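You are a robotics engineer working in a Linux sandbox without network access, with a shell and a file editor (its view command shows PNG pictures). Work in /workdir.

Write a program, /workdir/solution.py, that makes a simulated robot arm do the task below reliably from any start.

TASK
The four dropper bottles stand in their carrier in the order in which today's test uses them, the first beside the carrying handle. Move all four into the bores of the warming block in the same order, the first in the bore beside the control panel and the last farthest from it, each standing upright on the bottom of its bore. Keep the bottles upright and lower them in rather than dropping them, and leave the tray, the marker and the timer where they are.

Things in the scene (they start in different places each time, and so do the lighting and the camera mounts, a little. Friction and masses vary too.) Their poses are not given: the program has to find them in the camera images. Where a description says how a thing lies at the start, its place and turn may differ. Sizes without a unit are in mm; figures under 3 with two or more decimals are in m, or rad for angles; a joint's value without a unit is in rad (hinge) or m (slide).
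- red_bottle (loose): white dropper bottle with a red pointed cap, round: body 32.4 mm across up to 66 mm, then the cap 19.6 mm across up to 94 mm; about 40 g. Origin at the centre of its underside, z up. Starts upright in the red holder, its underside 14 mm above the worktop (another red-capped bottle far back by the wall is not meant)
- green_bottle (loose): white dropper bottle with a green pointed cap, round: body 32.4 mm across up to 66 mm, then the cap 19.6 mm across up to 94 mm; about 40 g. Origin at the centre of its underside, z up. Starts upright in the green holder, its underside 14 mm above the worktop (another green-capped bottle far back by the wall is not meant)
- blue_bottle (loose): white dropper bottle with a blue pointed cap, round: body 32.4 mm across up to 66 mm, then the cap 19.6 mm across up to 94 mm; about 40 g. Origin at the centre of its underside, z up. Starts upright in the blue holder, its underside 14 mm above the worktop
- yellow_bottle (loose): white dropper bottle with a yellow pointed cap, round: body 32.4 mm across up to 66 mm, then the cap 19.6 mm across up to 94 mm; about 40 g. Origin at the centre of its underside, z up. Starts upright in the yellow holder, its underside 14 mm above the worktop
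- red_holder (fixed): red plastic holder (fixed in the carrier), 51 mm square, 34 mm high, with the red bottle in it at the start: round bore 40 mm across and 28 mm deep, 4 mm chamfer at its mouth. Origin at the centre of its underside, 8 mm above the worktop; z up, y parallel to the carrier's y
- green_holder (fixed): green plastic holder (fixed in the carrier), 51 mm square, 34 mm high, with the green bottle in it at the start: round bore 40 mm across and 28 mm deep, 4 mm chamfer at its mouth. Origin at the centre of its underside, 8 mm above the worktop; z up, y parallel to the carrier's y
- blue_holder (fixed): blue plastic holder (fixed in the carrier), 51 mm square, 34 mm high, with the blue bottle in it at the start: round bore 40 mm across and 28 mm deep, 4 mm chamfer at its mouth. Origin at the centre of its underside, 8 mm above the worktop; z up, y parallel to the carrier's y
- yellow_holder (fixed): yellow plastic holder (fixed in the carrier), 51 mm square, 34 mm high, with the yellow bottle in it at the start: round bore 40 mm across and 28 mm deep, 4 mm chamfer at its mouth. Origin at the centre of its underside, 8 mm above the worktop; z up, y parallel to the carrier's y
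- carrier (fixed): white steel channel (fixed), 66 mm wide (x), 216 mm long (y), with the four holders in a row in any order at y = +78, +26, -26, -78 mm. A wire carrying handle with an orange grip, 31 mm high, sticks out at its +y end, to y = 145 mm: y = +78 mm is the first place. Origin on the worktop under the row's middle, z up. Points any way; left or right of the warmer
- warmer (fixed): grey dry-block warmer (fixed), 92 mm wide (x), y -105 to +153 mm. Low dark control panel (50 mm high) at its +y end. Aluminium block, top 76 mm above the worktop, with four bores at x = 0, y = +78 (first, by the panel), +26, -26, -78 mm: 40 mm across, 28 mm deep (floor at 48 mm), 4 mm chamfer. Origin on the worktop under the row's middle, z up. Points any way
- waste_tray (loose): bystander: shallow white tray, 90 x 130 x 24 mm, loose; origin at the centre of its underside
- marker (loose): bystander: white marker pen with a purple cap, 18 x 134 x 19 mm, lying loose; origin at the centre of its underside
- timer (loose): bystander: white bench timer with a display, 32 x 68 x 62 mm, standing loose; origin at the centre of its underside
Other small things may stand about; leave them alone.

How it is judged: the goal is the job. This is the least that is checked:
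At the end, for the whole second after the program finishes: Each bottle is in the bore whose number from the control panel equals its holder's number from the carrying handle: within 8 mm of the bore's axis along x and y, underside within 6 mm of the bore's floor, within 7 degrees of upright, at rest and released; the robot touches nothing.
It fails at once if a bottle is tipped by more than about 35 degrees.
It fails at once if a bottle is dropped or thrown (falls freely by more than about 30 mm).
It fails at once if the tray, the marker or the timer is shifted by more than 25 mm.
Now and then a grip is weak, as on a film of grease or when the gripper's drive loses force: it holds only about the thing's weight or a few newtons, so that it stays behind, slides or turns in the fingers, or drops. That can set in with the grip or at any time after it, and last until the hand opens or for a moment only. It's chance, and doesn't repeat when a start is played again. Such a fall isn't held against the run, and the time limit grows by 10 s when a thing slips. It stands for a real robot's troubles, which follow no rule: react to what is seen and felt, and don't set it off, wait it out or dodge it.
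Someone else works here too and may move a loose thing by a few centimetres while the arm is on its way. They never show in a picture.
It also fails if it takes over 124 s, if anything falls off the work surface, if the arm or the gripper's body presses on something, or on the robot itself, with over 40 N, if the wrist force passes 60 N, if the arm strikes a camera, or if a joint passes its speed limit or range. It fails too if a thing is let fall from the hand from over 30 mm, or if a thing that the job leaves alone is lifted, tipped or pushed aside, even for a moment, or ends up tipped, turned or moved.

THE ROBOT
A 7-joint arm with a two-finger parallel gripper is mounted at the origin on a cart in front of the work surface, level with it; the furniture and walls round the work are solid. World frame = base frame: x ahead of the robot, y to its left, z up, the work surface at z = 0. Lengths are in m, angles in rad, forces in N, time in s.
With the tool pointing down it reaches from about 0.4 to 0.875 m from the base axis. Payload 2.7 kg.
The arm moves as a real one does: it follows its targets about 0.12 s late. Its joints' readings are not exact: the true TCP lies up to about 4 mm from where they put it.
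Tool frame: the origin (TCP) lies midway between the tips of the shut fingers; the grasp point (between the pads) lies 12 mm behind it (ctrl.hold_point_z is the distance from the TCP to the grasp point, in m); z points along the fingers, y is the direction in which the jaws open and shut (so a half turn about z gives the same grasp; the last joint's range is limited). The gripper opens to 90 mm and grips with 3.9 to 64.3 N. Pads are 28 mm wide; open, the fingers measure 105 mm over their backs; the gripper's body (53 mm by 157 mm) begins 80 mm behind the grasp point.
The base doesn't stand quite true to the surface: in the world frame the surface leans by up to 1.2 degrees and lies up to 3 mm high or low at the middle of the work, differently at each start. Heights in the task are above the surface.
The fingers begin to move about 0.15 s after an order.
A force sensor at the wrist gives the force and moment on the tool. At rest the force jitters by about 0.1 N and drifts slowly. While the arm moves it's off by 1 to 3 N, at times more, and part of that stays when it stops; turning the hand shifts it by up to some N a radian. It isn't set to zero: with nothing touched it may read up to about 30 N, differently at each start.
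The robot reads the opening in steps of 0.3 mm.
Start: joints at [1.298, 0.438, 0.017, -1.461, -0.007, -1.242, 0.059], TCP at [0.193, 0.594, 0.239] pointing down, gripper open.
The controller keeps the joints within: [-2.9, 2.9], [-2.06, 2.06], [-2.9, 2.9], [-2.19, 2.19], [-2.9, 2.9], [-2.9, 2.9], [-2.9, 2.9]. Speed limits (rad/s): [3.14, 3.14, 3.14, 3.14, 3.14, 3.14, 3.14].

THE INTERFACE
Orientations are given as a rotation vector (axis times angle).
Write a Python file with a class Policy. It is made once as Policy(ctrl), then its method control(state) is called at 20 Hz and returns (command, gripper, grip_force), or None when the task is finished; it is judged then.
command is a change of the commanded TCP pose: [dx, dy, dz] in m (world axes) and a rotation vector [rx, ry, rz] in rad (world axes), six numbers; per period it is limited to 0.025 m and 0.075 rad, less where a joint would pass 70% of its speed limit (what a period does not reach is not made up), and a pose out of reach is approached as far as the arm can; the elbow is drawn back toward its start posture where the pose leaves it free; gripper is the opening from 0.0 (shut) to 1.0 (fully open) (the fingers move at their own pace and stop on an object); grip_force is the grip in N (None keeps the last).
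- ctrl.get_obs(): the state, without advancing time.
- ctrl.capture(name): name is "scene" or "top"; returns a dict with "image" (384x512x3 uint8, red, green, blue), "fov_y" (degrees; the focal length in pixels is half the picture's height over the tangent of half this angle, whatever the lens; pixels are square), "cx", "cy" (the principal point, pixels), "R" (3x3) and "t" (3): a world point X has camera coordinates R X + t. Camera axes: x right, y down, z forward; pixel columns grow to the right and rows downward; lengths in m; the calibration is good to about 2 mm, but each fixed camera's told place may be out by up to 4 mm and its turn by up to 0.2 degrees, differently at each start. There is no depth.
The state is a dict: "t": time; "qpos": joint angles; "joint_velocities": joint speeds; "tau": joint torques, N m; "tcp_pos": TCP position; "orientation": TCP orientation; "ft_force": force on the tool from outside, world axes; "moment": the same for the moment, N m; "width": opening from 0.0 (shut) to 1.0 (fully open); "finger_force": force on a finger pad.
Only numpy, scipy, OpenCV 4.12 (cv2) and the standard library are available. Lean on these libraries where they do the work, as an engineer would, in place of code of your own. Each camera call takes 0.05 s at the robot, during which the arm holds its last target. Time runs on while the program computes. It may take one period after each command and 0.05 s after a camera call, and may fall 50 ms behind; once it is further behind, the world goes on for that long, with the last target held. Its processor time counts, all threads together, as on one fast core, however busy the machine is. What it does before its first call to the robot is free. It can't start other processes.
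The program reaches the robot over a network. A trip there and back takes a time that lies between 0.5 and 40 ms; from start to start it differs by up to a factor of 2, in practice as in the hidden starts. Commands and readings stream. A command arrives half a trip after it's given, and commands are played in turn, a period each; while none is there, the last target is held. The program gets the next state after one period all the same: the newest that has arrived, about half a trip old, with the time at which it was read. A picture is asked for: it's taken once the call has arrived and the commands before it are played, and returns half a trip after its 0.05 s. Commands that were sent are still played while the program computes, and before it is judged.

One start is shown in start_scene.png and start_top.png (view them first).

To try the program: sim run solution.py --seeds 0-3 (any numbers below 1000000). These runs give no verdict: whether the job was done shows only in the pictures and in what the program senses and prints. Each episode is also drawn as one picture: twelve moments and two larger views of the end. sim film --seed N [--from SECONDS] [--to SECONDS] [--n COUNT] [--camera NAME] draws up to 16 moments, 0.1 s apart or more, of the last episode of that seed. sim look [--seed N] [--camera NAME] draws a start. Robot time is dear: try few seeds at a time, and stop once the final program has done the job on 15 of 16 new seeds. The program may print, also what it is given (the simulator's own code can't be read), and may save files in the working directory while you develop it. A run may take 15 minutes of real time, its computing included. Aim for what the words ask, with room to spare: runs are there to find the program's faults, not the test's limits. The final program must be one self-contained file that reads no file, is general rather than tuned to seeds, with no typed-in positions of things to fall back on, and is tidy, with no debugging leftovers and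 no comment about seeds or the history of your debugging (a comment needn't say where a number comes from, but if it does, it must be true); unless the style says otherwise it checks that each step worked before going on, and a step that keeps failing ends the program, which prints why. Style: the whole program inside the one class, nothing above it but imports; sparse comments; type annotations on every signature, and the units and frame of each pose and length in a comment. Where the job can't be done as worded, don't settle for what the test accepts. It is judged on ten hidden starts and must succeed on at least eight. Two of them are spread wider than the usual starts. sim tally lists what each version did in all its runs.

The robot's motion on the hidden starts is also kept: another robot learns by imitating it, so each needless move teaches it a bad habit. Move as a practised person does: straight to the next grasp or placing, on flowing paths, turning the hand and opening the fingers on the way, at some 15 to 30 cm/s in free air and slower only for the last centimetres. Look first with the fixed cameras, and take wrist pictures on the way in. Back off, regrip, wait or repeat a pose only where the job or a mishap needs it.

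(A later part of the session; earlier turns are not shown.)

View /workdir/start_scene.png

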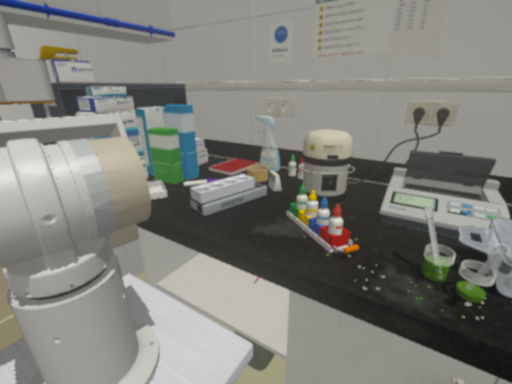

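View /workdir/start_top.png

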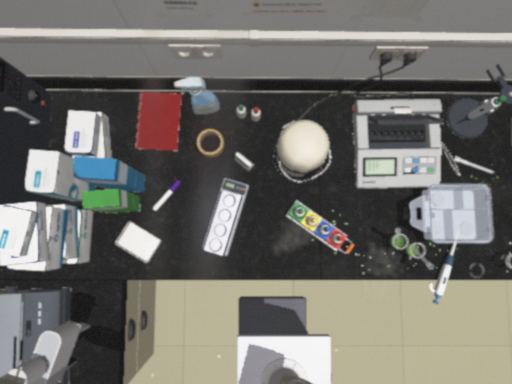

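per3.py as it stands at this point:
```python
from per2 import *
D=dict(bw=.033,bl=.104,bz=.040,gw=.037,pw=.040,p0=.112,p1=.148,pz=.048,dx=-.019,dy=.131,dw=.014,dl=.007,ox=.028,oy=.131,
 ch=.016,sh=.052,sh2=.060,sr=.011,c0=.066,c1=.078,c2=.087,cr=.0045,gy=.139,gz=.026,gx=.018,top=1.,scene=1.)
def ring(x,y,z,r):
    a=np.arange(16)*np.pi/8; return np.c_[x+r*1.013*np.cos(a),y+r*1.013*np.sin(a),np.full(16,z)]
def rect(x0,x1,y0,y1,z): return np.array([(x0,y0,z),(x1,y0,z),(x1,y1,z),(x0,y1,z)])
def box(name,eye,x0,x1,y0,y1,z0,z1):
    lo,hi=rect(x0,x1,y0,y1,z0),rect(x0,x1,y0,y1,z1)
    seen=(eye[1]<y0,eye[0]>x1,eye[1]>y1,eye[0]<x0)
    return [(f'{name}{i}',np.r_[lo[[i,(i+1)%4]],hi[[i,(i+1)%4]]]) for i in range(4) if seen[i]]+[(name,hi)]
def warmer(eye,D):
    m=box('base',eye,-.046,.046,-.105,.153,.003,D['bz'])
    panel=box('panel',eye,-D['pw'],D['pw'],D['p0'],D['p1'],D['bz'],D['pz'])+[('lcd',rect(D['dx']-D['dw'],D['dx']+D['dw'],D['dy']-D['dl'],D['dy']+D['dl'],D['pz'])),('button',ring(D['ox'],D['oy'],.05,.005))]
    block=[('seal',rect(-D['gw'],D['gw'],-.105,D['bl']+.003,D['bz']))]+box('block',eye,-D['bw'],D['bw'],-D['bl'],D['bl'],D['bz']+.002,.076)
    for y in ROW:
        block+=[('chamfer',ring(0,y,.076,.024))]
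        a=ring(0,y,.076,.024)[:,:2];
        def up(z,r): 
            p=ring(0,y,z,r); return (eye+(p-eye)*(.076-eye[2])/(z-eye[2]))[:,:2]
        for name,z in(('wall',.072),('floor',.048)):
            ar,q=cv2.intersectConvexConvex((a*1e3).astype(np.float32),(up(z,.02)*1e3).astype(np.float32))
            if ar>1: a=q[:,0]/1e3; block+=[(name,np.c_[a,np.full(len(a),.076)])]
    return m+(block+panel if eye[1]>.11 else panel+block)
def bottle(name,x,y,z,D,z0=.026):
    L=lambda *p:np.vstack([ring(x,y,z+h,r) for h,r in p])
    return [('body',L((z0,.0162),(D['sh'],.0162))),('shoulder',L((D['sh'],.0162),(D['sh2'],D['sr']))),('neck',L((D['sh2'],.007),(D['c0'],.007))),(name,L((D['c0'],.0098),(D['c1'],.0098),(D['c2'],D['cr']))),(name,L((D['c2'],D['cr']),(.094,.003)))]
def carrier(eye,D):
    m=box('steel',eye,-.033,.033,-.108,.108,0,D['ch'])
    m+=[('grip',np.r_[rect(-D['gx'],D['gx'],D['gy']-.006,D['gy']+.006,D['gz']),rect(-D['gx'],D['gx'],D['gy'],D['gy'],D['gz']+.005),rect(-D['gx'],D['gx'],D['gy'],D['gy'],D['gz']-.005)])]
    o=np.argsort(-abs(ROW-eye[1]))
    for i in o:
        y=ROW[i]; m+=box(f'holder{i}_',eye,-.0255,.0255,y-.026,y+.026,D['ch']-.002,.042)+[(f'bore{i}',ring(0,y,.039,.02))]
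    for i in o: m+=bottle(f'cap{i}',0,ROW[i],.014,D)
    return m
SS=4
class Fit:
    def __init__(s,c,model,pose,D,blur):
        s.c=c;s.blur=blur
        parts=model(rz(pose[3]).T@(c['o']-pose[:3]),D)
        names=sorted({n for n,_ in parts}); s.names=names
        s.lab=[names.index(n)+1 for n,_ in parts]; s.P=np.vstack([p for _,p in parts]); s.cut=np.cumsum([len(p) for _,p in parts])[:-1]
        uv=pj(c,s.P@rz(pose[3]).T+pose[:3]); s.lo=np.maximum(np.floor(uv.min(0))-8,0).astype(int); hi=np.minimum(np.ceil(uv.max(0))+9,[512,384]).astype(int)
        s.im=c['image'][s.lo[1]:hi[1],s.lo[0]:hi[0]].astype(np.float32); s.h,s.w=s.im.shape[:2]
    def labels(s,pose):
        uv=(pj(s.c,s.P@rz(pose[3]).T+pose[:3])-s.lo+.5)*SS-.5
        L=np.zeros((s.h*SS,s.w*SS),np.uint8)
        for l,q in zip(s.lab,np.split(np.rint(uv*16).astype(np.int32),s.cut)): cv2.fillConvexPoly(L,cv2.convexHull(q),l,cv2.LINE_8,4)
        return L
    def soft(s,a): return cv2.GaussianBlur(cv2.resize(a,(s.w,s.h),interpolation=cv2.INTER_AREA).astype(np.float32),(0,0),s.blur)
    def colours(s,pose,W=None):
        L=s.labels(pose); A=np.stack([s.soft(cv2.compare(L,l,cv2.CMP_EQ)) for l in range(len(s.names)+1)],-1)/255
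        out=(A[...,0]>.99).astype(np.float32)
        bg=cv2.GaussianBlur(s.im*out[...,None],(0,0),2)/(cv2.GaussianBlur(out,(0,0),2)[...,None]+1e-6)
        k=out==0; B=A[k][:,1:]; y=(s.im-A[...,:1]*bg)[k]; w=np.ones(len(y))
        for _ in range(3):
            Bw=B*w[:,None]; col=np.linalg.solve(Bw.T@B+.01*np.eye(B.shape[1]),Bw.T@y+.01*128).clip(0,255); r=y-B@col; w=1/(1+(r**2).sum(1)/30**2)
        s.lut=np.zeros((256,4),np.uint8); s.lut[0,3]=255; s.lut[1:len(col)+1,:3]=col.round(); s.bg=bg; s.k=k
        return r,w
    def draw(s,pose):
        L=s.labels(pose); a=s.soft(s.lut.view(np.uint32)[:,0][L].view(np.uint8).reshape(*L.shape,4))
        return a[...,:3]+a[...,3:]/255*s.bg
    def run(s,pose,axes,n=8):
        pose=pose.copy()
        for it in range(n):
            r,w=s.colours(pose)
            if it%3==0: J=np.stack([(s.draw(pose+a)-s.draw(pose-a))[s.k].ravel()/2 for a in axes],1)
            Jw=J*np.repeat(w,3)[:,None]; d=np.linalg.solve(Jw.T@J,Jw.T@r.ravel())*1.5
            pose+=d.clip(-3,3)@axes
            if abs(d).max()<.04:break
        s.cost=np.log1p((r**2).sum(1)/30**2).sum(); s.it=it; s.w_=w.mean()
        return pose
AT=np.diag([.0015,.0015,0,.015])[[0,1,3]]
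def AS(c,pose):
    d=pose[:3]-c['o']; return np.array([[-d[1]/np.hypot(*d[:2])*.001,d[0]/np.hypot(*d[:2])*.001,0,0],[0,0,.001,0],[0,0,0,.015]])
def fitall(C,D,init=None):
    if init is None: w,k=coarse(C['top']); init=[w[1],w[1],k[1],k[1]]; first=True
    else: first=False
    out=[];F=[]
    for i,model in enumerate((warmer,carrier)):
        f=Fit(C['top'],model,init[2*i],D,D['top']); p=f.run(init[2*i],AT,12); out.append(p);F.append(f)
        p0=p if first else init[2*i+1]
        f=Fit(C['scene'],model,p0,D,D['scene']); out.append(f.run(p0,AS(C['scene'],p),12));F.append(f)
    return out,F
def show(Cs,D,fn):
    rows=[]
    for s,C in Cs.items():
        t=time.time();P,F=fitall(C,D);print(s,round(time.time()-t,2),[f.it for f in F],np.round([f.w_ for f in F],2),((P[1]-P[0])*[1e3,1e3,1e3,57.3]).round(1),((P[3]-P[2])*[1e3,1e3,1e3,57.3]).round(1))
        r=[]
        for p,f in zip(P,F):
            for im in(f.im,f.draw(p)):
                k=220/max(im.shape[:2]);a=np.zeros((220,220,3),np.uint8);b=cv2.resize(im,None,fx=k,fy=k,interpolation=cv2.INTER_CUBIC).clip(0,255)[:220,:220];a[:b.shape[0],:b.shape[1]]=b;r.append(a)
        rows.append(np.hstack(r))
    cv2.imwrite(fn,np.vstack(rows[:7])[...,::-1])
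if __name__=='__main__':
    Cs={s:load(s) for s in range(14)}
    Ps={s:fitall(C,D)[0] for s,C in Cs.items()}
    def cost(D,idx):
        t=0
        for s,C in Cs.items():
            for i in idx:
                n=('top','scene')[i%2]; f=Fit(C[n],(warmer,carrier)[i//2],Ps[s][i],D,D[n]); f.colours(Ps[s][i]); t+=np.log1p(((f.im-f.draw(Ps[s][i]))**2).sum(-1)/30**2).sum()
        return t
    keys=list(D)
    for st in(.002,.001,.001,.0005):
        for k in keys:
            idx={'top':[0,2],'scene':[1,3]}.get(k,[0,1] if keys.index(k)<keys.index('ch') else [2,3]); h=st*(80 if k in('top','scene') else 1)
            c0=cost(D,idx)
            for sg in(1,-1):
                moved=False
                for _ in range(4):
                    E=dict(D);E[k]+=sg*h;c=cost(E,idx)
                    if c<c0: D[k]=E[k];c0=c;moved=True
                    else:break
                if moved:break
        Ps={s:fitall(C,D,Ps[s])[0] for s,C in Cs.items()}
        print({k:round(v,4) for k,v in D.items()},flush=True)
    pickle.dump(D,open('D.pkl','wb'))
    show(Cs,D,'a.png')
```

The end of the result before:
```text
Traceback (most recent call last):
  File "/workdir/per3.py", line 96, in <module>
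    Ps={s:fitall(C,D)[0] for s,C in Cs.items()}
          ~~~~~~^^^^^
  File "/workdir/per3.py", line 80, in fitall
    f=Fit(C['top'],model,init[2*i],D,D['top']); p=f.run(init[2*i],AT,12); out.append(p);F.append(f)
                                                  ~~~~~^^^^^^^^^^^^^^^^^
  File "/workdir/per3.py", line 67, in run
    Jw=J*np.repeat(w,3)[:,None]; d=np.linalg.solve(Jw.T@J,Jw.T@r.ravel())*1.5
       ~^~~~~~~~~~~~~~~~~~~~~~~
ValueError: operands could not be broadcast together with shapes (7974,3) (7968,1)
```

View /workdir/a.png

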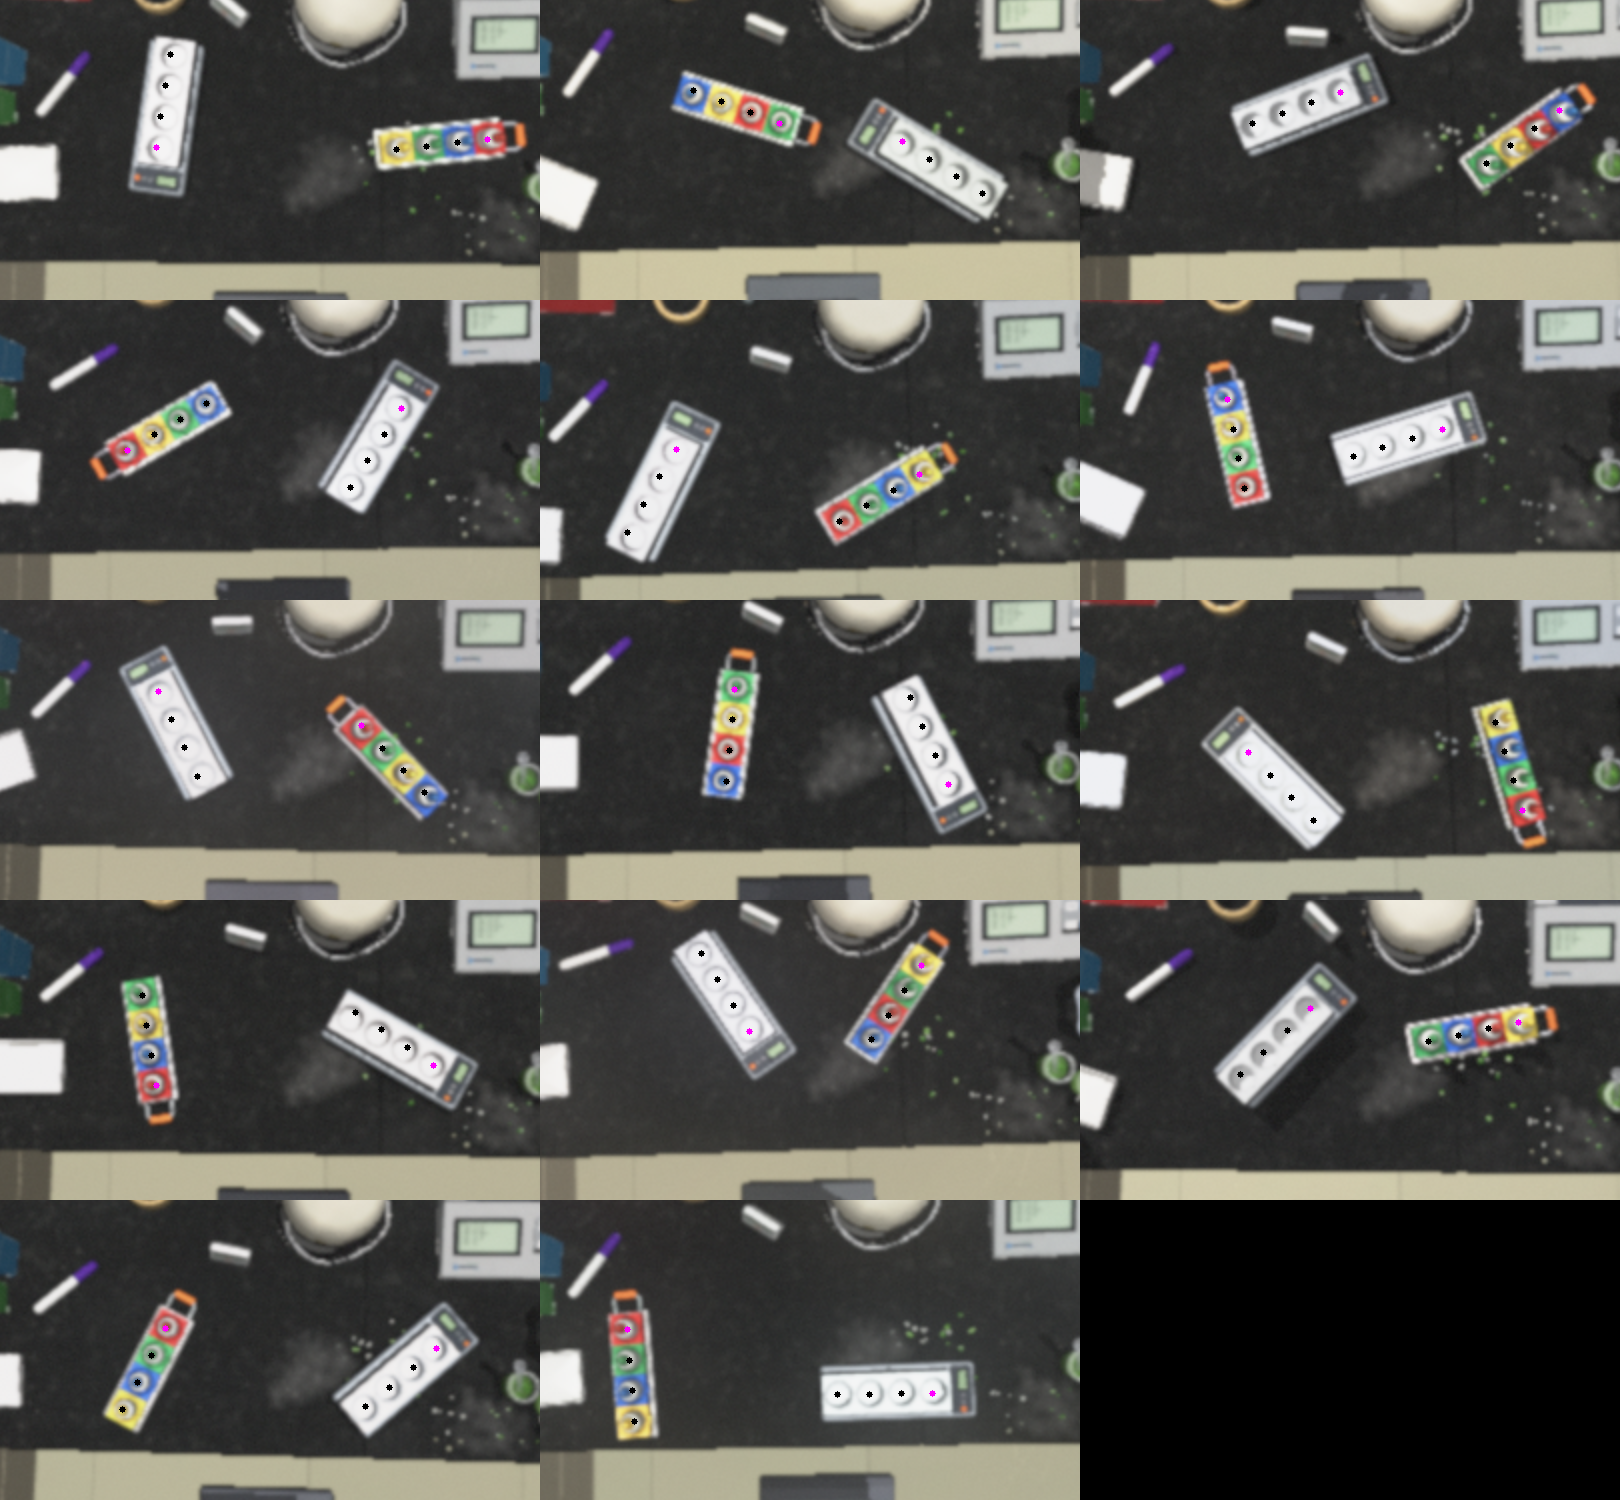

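```bash
cd /workdir; sed -i 's|if it%3==0: J=np.stack(\[(s.draw(pose+a)-s.draw(pose-a))\[s.k\].ravel()/2 for a in axes\],1)|if it%3==0: G=np.stack([(s.draw(pose+a)-s.draw(pose-a))/2 for a in axes],-1)\n            J=G[s.k].reshape(-1,len(axes))|' per3.py; time OPENBLAS_NUM_THREADS=1 python3 per3.py
```

View /workdir/a.png

```text
{'bw': 0.033, 'bl': 0.104, 'bz': 0.038, 'gw': 0.037, 'pw': 0.04, 'p0': 0.112, 'p1': 0.148, 'pz': 0.044, 'dx': -0.017, 'dy': 0.131, 'dw': 0.014, 'dl': 0.005, 'ox': 0.032, 'oy': 0.131, 'ch': 0.016, 'sh': 0.052, 'sh2': 0.062, 'sr': 0.011, 'c0': 0.068, 'c1': 0.076, 'c2': 0.089, 'cr': 0.0045, 'gy': 0.137, 'gz': 0.026, 'gx': 0.018, 'top': 0.84, 'scene': 0.84}
{'bw': 0.033, 'bl': 0.104, 'bz': 0.038, 'gw': 0.036, 'pw': 0.04, 'p0': 0.113, 'p1': 0.148, 'pz': 0.044, 'dx': -0.016, 'dy': 0.132, 'dw': 0.014, 'dl': 0.006, 'ox': 0.033, 'oy': 0.132, 'ch': 0.017, 'sh': 0.053, 'sh2': 0.062, 'sr': 0.009, 'c0': 0.068, 'c1': 0.075, 'c2': 0.089, 'cr': 0.0045, 'gy': 0.138, 'gz': 0.025, 'gx': 0.019, 'top': 0.84, 'scene': 0.92}
{'bw': 0.033, 'bl': 0.104, 'bz': 0.038, 'gw': 0.036, 'pw': 0.039, 'p0': 0.113, 'p1': 0.148, 'pz': 0.044, 'dx': -0.016, 'dy': 0.132, 'dw': 0.014, 'dl': 0.006, 'ox': 0.033, 'oy': 0.132, 'ch': 0.017, 'sh': 0.053, 'sh2': 0.063, 'sr': 0.009, 'c0': 0.068, 'c1': 0.075, 'c2': 0.089, 'cr': 0.0045, 'gy': 0.138, 'gz': 0.025, 'gx': 0.019, 'top': 0.84, 'scene': 0.92}
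{'bw': 0.0325, 'bl': 0.1045, 'bz': 0.038, 'gw': 0.036, 'pw': 0.04, 'p0': 0.113, 'p1': 0.148, 'pz': 0.0435, 'dx': -0.0165, 'dy': 0.132, 'dw': 0.014, 'dl': 0.006, 'ox': 0.033, 'oy': 0.1315, 'ch': 0.017, 'sh': 0.053, 'sh2': 0.0635, 'sr': 0.009, 'c0': 0.068, 'c1': 0.0745, 'c2': 0.089, 'cr': 0.0045, 'gy': 0.138, 'gz': 0.0255, 'gx': 0.019, 'top': 0.84, 'scene': 0.92}
0 1.19 [10, 8, 5, 4] [0.86 0.85 0.68 0.76] [ 0.5 -0.6  5.7 -0.3] [ 0.4 -2.8 -0.5 -1.7]
1 1.8 [7, 10, 8, 11] [0.85 0.75 0.64 0.73] [ 1.7 -6.6  3.7  0.3] [ 4.6 -6.2  1.1  0.2]
2 1.41 [5, 8, 10, 11] [0.79 0.79 0.68 0.72] [-2.1  3.  -1.2 -1.2] [-0.1  0.6 -9.2 -1.3]
3 0.89 [7, 8, 2, 5] [0.89 0.77 0.69 0.72] [-1.2  3.6 -5.   1.2] [-2.9  3.4 -1.   0.7]
4 1.54 [11, 11, 7, 11] [0.91 0.81 0.75 0.74] [-0.1  0.1  5.7 -0.7] [ 0.6 -1.4  9.4  0.2]
5 0.87 [6, 11, 5, 7] [0.83 0.76 0.72 0.67] [ 0.4 -1.  -1.9 -2.1] [ 0.3 -0.4  2.7  0.4]
6 1.35 [7, 10, 6, 11] [0.89 0.77 0.78 0.69] [-0.9  1.1  9.3 -0.1] [-0.8  3.6  6.7 -0.1]
7 0.73 [5, 11, 5, 2] [0.86 0.78 0.7  0.73] [ 0.3 -1.1 -6.9 -0.3] [-0.9  1.1  0.3  0.2]
8 0.99 [5, 5, 11, 8] [0.9  0.77 0.76 0.68] [ 0.3 -0.4  4.6 -0. ] [-0.2  1.6  5.1 -0.1]
9 1.1 [11, 5, 7, 8] [0.83 0.83 0.71 0.72] [-0.5  2.1  1.3  1. ] [-3.3  3.6  1.7 -0.6]
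10 0.89 [5, 11, 5, 8] [0.88 0.79 0.76 0.71] [ 0.4 -0.6  7.1 -0.1] [ 0.4 -1.4  4.5 -1. ]
11 0.73 [5, 5, 5, 4] [0.77 0.85 0.6  0.76] [-0.1  0.1 -2.1  1.1] [ 0.  -0.  -0.3  0.9]
12 1.27 [11, 8, 5, 7] [0.9  0.78 0.75 0.73] [ 0.9 -3.6  2.1  1.9] [ 0.7 -0.7 -2.6  1. ]
13 1.14 [5, 7, 10, 8] [0.9  0.82 0.78 0.74] [-0.7  1.4  2.4 -0.5] [-1.3  1.   5.4 -0.3]

real	5m59.351s
user	5m58.602s
sys	0m0.624s
```

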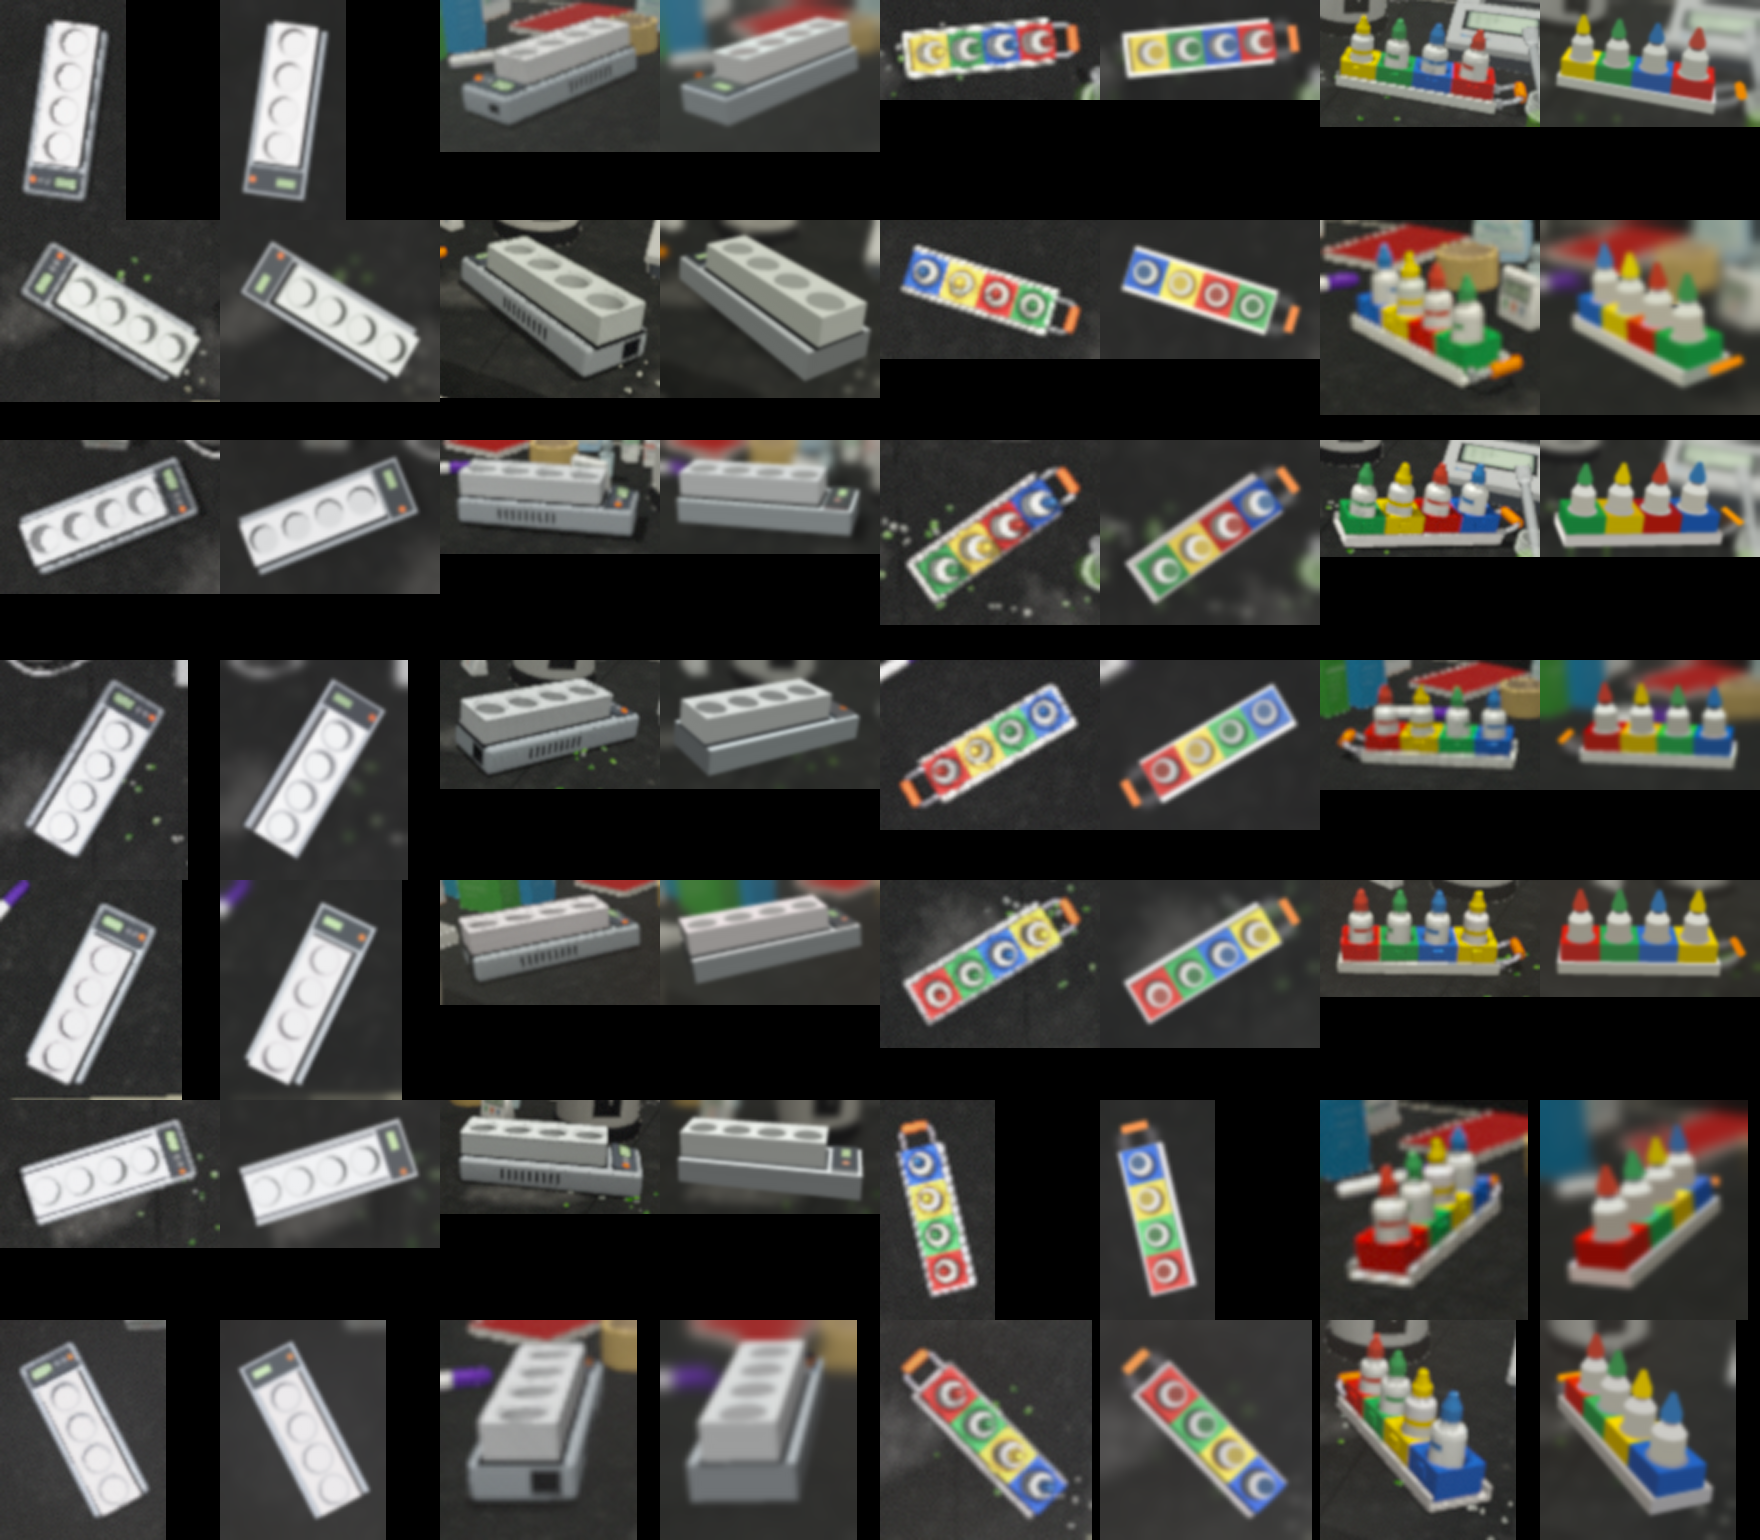

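```bash
cd /workdir; cat > head.py <<'E'
import itertools
from collections.abc import Callable, Generator

import cv2
import numpy as np
from scipy.optimize import least_squares
from scipy.spatial.transform import Rotation


class Policy:
    """Moves four dropper bottles, in order, from their carrier into the warming block.

    Lengths are in m, angles in rad, forces in N, times in s. Points are in the world frame
    unless noted. A pose is (x, y, z, yaw) in the world frame.
    """

    Steps = Generator[None, None, object]
    Parts = list[tuple[str, np.ndarray]]

    COLOURS = ("red", "green", "blue", "yellow")
    DT = 0.05
    # Carrier or warmer frame, m.
    ROW = np.array([0.078, 0.026, -0.026, -0.078])
    HOLDER_FLOOR, HOLDER_TOP = 0.014, 0.042
    BORE_FLOOR, BLOCK_TOP = 0.048, 0.076
    # Bottle frame, m; TIP_HEIGHT is where the fingertips hold it.
    BODY_RADIUS, BOTTLE_HEIGHT, TIP_HEIGHT = 0.0162, 0.094, 0.037
    STROKE = 0.090  # m, full opening of the jaws

    class Failure(Exception):
        pass

    # ---------------------------------------------------------------- cameras

    def shoot(self, name: str) -> dict:
        """A picture with its focal length "f" (px) and the camera's place "eye" (world, m)."""
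        cam = dict(self.ctrl.capture(name))
        cam["f"] = cam["image"].shape[0] / 2 / np.tan(np.radians(cam["fov_y"] / 2))
        cam["centre"] = np.array([cam["cx"], cam["cy"]])
        cam["eye"] = -cam["R"].T @ cam["t"]
        return cam

    @staticmethod
    def project(cam: dict, points: np.ndarray) -> np.ndarray:
        local = points @ cam["R"].T + cam["t"]
        return local[..., :2] / local[..., 2:] * cam["f"] + cam["centre"]

    @staticmethod
    def unproject(cam: dict, pixels: np.ndarray, z: float) -> np.ndarray:
        """World points at height z (m) behind the pixels."""
        rays = np.c_[(pixels - cam["centre"]) / cam["f"], np.ones(len(pixels))] @ cam["R"]
        return cam["eye"] + rays * (z - cam["eye"][2]) / rays[:, 2:]

    def sample(self, cam: dict, image: np.ndarray, points: np.ndarray) -> np.ndarray:
        u, v = np.moveaxis(np.rint(self.project(cam, points)).astype(int), -1, 0)
        return image[v.clip(0, image.shape[0] - 1), u.clip(0, image.shape[1] - 1)]

    @staticmethod
    def hues(image: np.ndarray) -> np.ndarray:
        """How red, green, blue, yellow and orange each pixel is."""
        r, g, b = np.moveaxis(image.astype(np.float32), -1, 0)
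        maps = [r - np.maximum(g, b) - abs(g - b), g - np.maximum(r, b), b - r,
                np.minimum(r, g) - b - abs(r - g), np.minimum(r - g, 1.5 * (g - b))]
        return np.stack(maps, -1) / (np.maximum(np.maximum(r, g), b) + 30)[..., None]

    @staticmethod
    def spin(yaw: float) -> np.ndarray:
        c, s = np.cos(yaw), np.sin(yaw)
        return np.array([[c, -s, 0], [s, c, 0], [0, 0, 1]])

    def placed(self, pose: np.ndarray, points: np.ndarray) -> np.ndarray:
        """Points of a thing's own frame in the world frame."""
        return points @ self.spin(pose[3]).T + pose[:3]

    # ---------------------------------------------------------------- rough search from above

    def guesses(self, cam: dict, orange: np.ndarray, mark: np.ndarray,
                points: np.ndarray) -> tuple[np.ndarray, np.ndarray]:
        """All poses that put a thing's orange mark on an orange spot, and its points at each.

        The mark and the points are in the thing's frame, m.
        """
        orange = cv2.GaussianBlur(orange, (0, 0), 0.7)
        v, u = np.nonzero((orange == cv2.dilate(orange, np.ones((3, 3)))) & (orange > 0.05))
        spots = self.unproject(cam, np.c_[u, v], mark[2])[np.argsort(-orange[v, u])]
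        spots = spots[(np.hypot(spots[:, 0], spots[:, 1]) < 1.0) & (spots[:, 0] > 0.2)][:40]
        if not len(spots):
            raise self.Failure("neither the carrier's grip nor the warmer's button is in view")
        yaws = np.radians(np.arange(0, 360, 2))
        turns = np.array([self.spin(yaw) for yaw in yaws])
        origins = spots[:, None] - turns @ mark
        world = origins[:, :, None] + points @ turns.transpose(0, 2, 1)
        return np.c_[origins.reshape(-1, 3), np.tile(yaws, len(spots))], world.reshape(-1, len(points), 3)

    def spot_warmer(self, cam: dict, hues: np.ndarray) -> np.ndarray:
        # Warmer frame x, y, z (m) and the brightness to be expected there.
        pattern = [(side * x, y, z, shade) for y in np.arange(-0.09, 0.1, 0.026) for side in (-1, 1)
                   for x, z, shade in ((0.022, 0.076, 1), (0.066, 0.03, 0))]
        pattern += [(x, y, 0.03, 0) for x in (-0.025, 0, 0.025) for y in (-0.125, 0.17)]
        pattern += 3 * [(-0.017, 0.132, 0.044, 0.8), (0.007, 0.122, 0.044, 0.3), (0.007, 0.14, 0.044, 0.3)]
        pattern = np.array(pattern)
        poses, points = self.guesses(cam, hues[..., 4], np.array([0.033, 0.132, 0.05]), pattern[:, :3])
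        seen = self.sample(cam, cam["image"][..., 1].astype(np.float32), points)
        seen -= seen.mean(1, keepdims=True)
        shades = pattern[:, 3] - pattern[:, 3].mean()
        score = seen @ shades / np.linalg.norm(shades) / (np.linalg.norm(seen, axis=1) + 30)
        if score.max() < 0.7:
            raise self.Failure("the warmer is not to be seen")
        return poses[score.argmax()]

    def spot_carrier(self, cam: dict, hues: np.ndarray) -> tuple[np.ndarray, np.ndarray]:
        """The carrier's pose and the colours of its holders, counted from the handle."""
        corners = [(x, y + dy, self.HOLDER_TOP) for y in self.ROW for x in (-0.02, 0.02) for dy in (-0.02, 0.02)]
        grip = [(x, 0.138, 0.026) for x in (-0.012, 0, 0.012)]
        poses, points = self.guesses(cam, hues[..., 4], np.array(grip[1]), np.array(corners + grip))
        seen = self.sample(cam, (4 * hues).clip(0, 1), points)
        holders = seen[:, :16, :4].reshape(-1, 4, 4, 4).mean(2)
        orders = np.array(list(itertools.permutations(range(4))))
        score = holders[:, np.arange(4), orders].prod(-1) ** 0.25 * seen[:, 16:, 4].mean(1, keepdims=True)
        if score.max() < 0.2:
            raise self.Failure("the carrier is not to be seen")
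        pose, order = np.unravel_index(score.argmax(), score.shape)
        return poses[pose], orders[order]

    # ---------------------------------------------------------------- shapes
    # A shape is a back-to-front list of convex parts, each named for its shade.
    # Parts and the eye are in the thing's own frame, m.

    @staticmethod
    def ring(x: float, y: float, z: float, radius: float) -> np.ndarray:
        angles = np.arange(16) * np.pi / 8
        return np.c_[x + radius * np.cos(angles), y + radius * np.sin(angles), np.full(16, z)]

    @staticmethod
    def rect(x0: float, x1: float, y0: float, y1: float, z: float) -> np.ndarray:
        return np.array([(x0, y0, z), (x1, y0, z), (x1, y1, z), (x0, y1, z)])

    def box(self, name: str, eye: np.ndarray, half: float, y0: float, y1: float, z0: float, z1: float) -> Parts:
        low, high = self.rect(-half, half, y0, y1, z0), self.rect(-half, half, y0, y1, z1)
        facing = (eye[1] < y0, eye[0] > half, eye[1] > y1, eye[0] < -half)
        return [(f"{name} side {i}", np.r_[low[[i, (i + 1) % 4]], high[[i, (i + 1) % 4]]])
                for i in range(4) if facing[i]] + [(name, high)]

    def warmer_shape(self, eye: np.ndarray) -> Parts:
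        top = self.BLOCK_TOP
        panel = self.box("panel", eye, 0.04, 0.113, 0.148, 0.038, 0.0435)
        panel += [("display", self.rect(-0.0305, -0.0025, 0.126, 0.138, 0.0435)),
                  ("button", self.ring(0.033, 0.1315, 0.05, 0.005))]
        block = [("seal", self.rect(-0.036, 0.036, -0.105, 0.1075, 0.038))]
        block += self.box("block", eye, 0.0325, -0.1045, 0.1045, 0.04, top)
        for y in self.ROW:
            opening = self.ring(0, y, top, 0.024)
            block.append(("chamfer", opening))
            for name, z in (("wall", top - 0.004), ("floor", self.BORE_FLOOR)):
                through = eye + (self.ring(0, y, z, 0.02) - eye) * (top - eye[2]) / (z - eye[2])
                area, common = cv2.intersectConvexConvex(np.float32(1e3 * opening[:, :2]),
                                                         np.float32(1e3 * through[:, :2]))
                if area > 1:
                    opening = np.c_[common[:, 0] / 1e3, np.full(len(common), top)]
                    block.append((name, opening))
        base = self.box("base", eye, 0.046, -0.105, 0.153, 0.003, 0.038)
        return base + (block + panel if eye[1] > 0.11 else panel + block)

    def bottle_shape(self, cap: str, y: float, z: float, hidden: float) -> Parts:
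        """A bottle standing at (0, y, z), without its lowest `hidden` m."""
        profile = [("body", (hidden, self.BODY_RADIUS), (0.053, self.BODY_RADIUS)),
                   ("shoulder", (0.053, self.BODY_RADIUS), (0.0635, 0.009)),
                   ("neck", (0.0635, 0.007), (0.068, 0.007)),
                   (cap, (0.068, 0.0098), (0.0745, 0.0098), (0.089, 0.0045), (self.BOTTLE_HEIGHT, 0.003))]
        return [(name, np.vstack([self.ring(0, y, z + h, r) for h, r in rings])) for name, *rings in profile]

    def carrier_shape(self, eye: np.ndarray) -> Parts:
        parts = self.box("steel", eye, 0.033, -0.108, 0.108, 0, 0.017)
        parts.append(("grip", np.r_[self.rect(-0.019, 0.019, 0.134, 0.142, 0.0215),
                                    self.rect(-0.019, 0.019, 0.134, 0.142, 0.0295)]))
        far_first = self.ROW[np.argsort(-abs(self.ROW - eye[1]))]
        for y in far_first:
            parts += self.box(f"holder {y}", eye, 0.0255, y - 0.026, y + 0.026, 0.015, self.HOLDER_TOP)
            parts.append((f"bore {y}", self.ring(0, y, 0.039, 0.02)))
        for y in far_first:
            parts += self.bottle_shape(f"cap {y}", y, self.HOLDER_FLOOR, 0.026)
        return parts

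    # ---------------------------------------------------------------- fine fit

    def fit(self, cam: dict, shape: Callable, pose: np.ndarray, axes: np.ndarray) -> tuple[np.ndarray, float]:
        """Moves the pose along the axes (small pose steps) until the drawn shape matches the picture.

        Each part's shade is estimated along the way. Also returns the match, from 0 to 1.
        """
        fine, blur, outlier = 4, 0.88, 30.0
        parts = shape(self.spin(pose[3]).T @ (cam["eye"] - pose[:3]))
        names = sorted({name for name, _ in parts})
        labels = [names.index(name) + 1 for name, _ in parts]
        points = np.vstack([part for _, part in parts])
        cuts = np.cumsum([len(part) for _, part in parts])[:-1]
        pixels = self.project(cam, self.placed(pose, points))
        low, high = (pixels.min(0) - 8).clip(0).astype(int), (pixels.max(0) + 9).clip(0).astype(int)
        image = cam["image"][low[1]:high[1], low[0]:high[0]].astype(np.float32)
        rows, columns = image.shape[:2]
        if min(rows, columns) < 16:
            return pose, 0.0

        def draw(at: np.ndarray) -> np.ndarray:
            corners = (self.project(cam, self.placed(at, points)) - low + 0.5) * fine - 0.5
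            drawn = np.zeros((rows * fine, columns * fine), np.uint8)
            for label, part in zip(labels, np.split(np.rint(16 * corners).astype(np.int32), cuts)):
                cv2.fillConvexPoly(drawn, cv2.convexHull(part), label, cv2.LINE_8, 4)
            return drawn

        def soften(layer: np.ndarray) -> np.ndarray:
            small = cv2.resize(layer, (columns, rows), interpolation=cv2.INTER_AREA)
            return cv2.GaussianBlur(small.astype(np.float32), (0, 0), blur)

        def paint(at: np.ndarray) -> np.ndarray:
            layers = soften(cv2.LUT(cv2.merge(4 * [draw(at)]), palette))
            return layers[..., :3] + layers[..., 3:] / 255 * behind

        palette = np.zeros((256, 1, 4), np.uint8)
        palette[0, 0, 3] = 255
        for turn in range(12):
            drawn = draw(pose)
            cover = np.stack([soften(cv2.compare(drawn, label, cv2.CMP_EQ))
                              for label in range(len(names) + 1)], -1) / 255
            inside = cover[..., 0] < 0.99
            clear = np.float32(~inside)
            behind = (cv2.GaussianBlur(image * clear[..., None], (0, 0), 2)
                      / (cv2.GaussianBlur(clear, (0, 0), 2)[..., None] + 1e-6))
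            shares, seen = cover[inside][:, 1:], (image - cover[..., :1] * behind)[inside]
            weight = np.ones(len(seen), np.float32)
            for _ in range(3):
                weighted = shares.T * weight
                shades = np.linalg.solve(weighted @ shares + 0.01 * np.eye(len(names)), weighted @ seen + 1.28)
                shades = shades.clip(0, 255)
                error = seen - shares @ shades
                weight = 1 / (1 + (error ** 2).sum(1) / outlier ** 2)
            palette[1:len(names) + 1, 0, :3] = shades.round()
            if turn % 3 == 0:
                slopes = np.stack([paint(pose + axis) - paint(pose - axis) for axis in axes], -1) / 2
            jacobian = slopes[inside].reshape(-1, len(axes))
            weighted = jacobian.T * np.repeat(weight, 3)
            step = 1.5 * np.linalg.solve(weighted @ jacobian + np.eye(len(axes)), weighted @ error.ravel())
            pose = pose + step.clip(-3, 3) @ axes
            if abs(step).max() < 0.06:
                break
        return pose, float(weight.mean())

    def survey(self) -> None:
        """Finds the holders and the bores, and corrects both cameras by what they see in common."""
        cams = self.cams = {name: self.shoot(name) for name in ("top", "scene")}
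        hues = self.hues(cams["top"]["image"])
        carrier, self.order = self.spot_carrier(cams["top"], hues)
        rough = [carrier, self.spot_warmer(cams["top"], hues)]
        ends = [np.array([(0, y, z) for y in self.ROW[::3]]) for z in (0.045, 0.06)]
        sightings = []
        for thing, shape in enumerate((self.carrier_shape, self.warmer_shape)):
            above, match = self.fit(cams["top"], shape, rough[thing], np.diag([0.0015, 0.0015, 0, 0.015])[[0, 1, 3]])
            if match < 0.4:
                raise self.Failure(f"the {('carrier', 'warmer')[thing]} does not look as it should")
            across = np.cross([0, 0, 1], above[:3] - cams["scene"]["eye"])
            axes = np.array([[*(0.001 * across / np.linalg.norm(across)), 0], [0, 0, 0.001, 0], [0, 0, 0, 0.015]])
            aside, match = self.fit(cams["scene"], shape, above, axes)
            doubt = 0.25 if match > 0.5 and np.linalg.norm((aside - above)[:3]) < 0.02 else 20.0  # px
            for name, pose, spread in (("top", above, 0.2), ("scene", aside, doubt)):
                sightings.append((name, thing, self.project(cams[name], self.placed(pose, ends[thing])), spread))
            rough[thing] = above
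        middle = (rough[0] + rough[1])[:2] / 2
        # Unknowns: x, y, yaw of both things; the worktop's height and two slopes; each camera's shift and turn.
        spreads = np.r_[2 * [0.05, 0.05, 0.2], 0.002, 0.009, 0.009, 2 * (3 * [0.0018] + 3 * [0.0016])]

        def world(x: np.ndarray, thing: int, points: np.ndarray) -> np.ndarray:
            dx, dy, dyaw = x[3 * thing:3 * thing + 3]
            level = self.placed(rough[thing] + [dx, dy, 0, dyaw], points)
            return level + np.c_[-level[:, 2:] * x[7:9], x[6] + (level[:, :2] - middle) @ x[7:9]]

        def corrected(x: np.ndarray) -> dict:
            result = {}
            for (name, cam), change in zip(cams.items(), x[9:].reshape(2, 6)):
                eye, turn = cam["eye"] + change[:3], cam["R"] @ cv2.Rodrigues(change[3:])[0]
                result[name] = dict(cam, eye=eye, R=turn, t=-turn @ eye)
            return result

        def misfit(scaled: np.ndarray) -> np.ndarray:
            views = corrected(scaled * spreads)
            return np.concatenate([scaled] + [
                (self.project(views[name], world(scaled * spreads, thing, ends[thing])) - pixels).ravel() / spread
                for name, thing, pixels, spread in sightings])

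        x = least_squares(misfit, np.zeros(len(spreads)), method="lm", xtol=1e-3).x * spreads
        self.cams = corrected(x)
        self.holders, self.bores = (world(x, thing, np.array([(0, y, z) for y in self.ROW]))
                                    for thing, z in enumerate((self.HOLDER_FLOOR, self.BORE_FLOOR)))
        self.carrier, self.warmer = (np.r_[world(x, thing, np.zeros((1, 3)))[0], rough[thing][3] + x[3 * thing + 2]]
                                     for thing in (0, 1))
E
cat > exp_tail.py <<'E'

    def __init__(self, ctrl):
        self.ctrl=ctrl; self.script=self.job(); self.log=[]; self.pics=[]; self.tag=''
        s=ctrl.get_obs(); self.id=int(abs(s['ft_force'][0]))
        self.cmd=s['tcp_pos'].copy(); self.rot=Rotation.from_rotvec(s['orientation']); self.goal=self.cmd.copy()
        m=self.rot.as_matrix(); self.yaw=np.arctan2(m[1,1],m[0,1]); self.open=1.; self.force=20.
    def control(self,s):
        self.s=s
        try: next(self.script)
        except StopIteration:
            import pickle; pickle.dump(dict(log=self.log,pics=self.pics,cams=self.cams,holders=self.holders,bores=self.bores,order=self.order),open('/workdir/data/run_%.3f_%.3f.pkl'%tuple(self.warmer[:2]),'wb')); print('run_%.3f_%.3f'%tuple(self.warmer[:2])); return None
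        c,n=np.cos(self.yaw),np.sin(self.yaw); R=Rotation.from_matrix(np.array([[-n,c,0],[c,n,0],[0,0,-1]]))
        d=np.r_[self.goal-self.cmd,(R*self.rot.inv()).as_rotvec()]; self.cmd=self.goal.copy(); self.rot=R
        self.log.append(dict(s,cmd=self.cmd,tag=self.tag,open=self.open))
        return d,self.open,self.force
    def go(self,p,yaw=None,v=.2):
        p0=self.goal.copy();y0=self.yaw; yaw=y0 if yaw is None else y0+(yaw-y0+np.pi/2)%np.pi-np.pi/2
        n=int(max(np.linalg.norm(p-p0)/v,abs(yaw-y0)/.8,.5)/.05)
        for i in range(1,n+1):
            k=.5-.5*np.cos(np.pi*i/n); self.goal=p0+(p-p0)*k; self.yaw=y0+(yaw-y0)*k; yield
    def wait(self,t):
        for _ in range(int(t/.05)): yield
    def pic(self,tag): self.pics.append((tag,dict(self.s),self.shoot('scene'),self.shoot('top')))
    def job(self):
        self.survey(); print(self.ctrl.get_obs()['t'],self.order,self.carrier,self.warmer); yield
        U=np.array([0,0,1.]); self.open=.6
        for i in (0,3):
            h=self.holders[i]+U*.037; b=self.bores[i]+U*.037
            self.tag='go'; yield from self.go(h+U*.16,self.carrier[3]); yield from self.go(h,v=.12); yield from self.wait(.4)
            self.pic('pre'); self.tag='close'; self.open=0; yield from self.wait(1); self.pic('grasp')
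            self.tag='lift'; yield from self.go(h+U*.16,v=.12); self.pic('up'); yield from self.go(b+U*.125,self.warmer[3])
            yield from self.go(b+U*.04,v=.1); yield from self.wait(.4); self.pic('hover')
            self.tag='in'; yield from self.go(b+U*.012,v=.025); yield from self.wait(.4); 
            if i==0:
              for a in (0,np.pi,np.pi/2,-np.pi/2):
                self.tag='probe%.1f'%a; d=np.array([np.cos(self.yaw+a),np.sin(self.yaw+a),0]); f0=self.s['ft_force']; p0=self.goal.copy()
                for k in range(40):
                    self.goal=self.goal+d*.0003; yield
                    if (self.s['ft_force']-f0)@d<-3: break
                self.tag='back'; yield from self.go(p0); yield from self.wait(.3)
            self.tag='down'; f0=self.s['ft_force']
            for k in range(22):
                self.goal=self.goal-U*.001; yield
                if (self.s['ft_force']-f0)[2]>4: break
            yield from self.wait(.4); self.tag='open'; self.open=.6; yield from self.wait(.8); self.pic('open')
            self.tag='out'; yield from self.go(b+U*.125)
E
cat head.py exp_tail.py > exp.py; sim run exp.py --seeds 0-1
```

```text
seed 0: ran (40.86 s, 0.52 s of it while the program computed)
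  peaks (forces smoothed over 0.04 s; joint_speed as a share of its limit): {'wrist_N': 21.53, 'joint_speed': 0.31}
  printed:
    0.65 [0 2 1 3] [ 5.50635028e-01 -2.28332752e-01 -2.01472876e-03  3.24544387e+00] [0.61640443 0.23890831 0.00382093 1.43740051]
    run_0.616_0.239
seed 1: ran (38.08 s, 0.51 s of it while the program computed)
  peaks (forces smoothed over 0.04 s; joint_speed as a share of its limit): {'wrist_N': 34.51, 'joint_speed': 0.23}
  printed:
    0.575 [1 0 3 2] [5.81997223e-01 1.67307163e-01 4.71563152e-04 2.81764204e+00] [ 4.75330077e-01 -1.70317119e-01  1.61520271e-03  5.71702861e+00]
    run_0.475_-0.170
seed 0 drawn, picture: /workdir/pics/film_16_0.png
seed 1 drawn, picture: /workdir/pics/film_16_1.png
2 run
```

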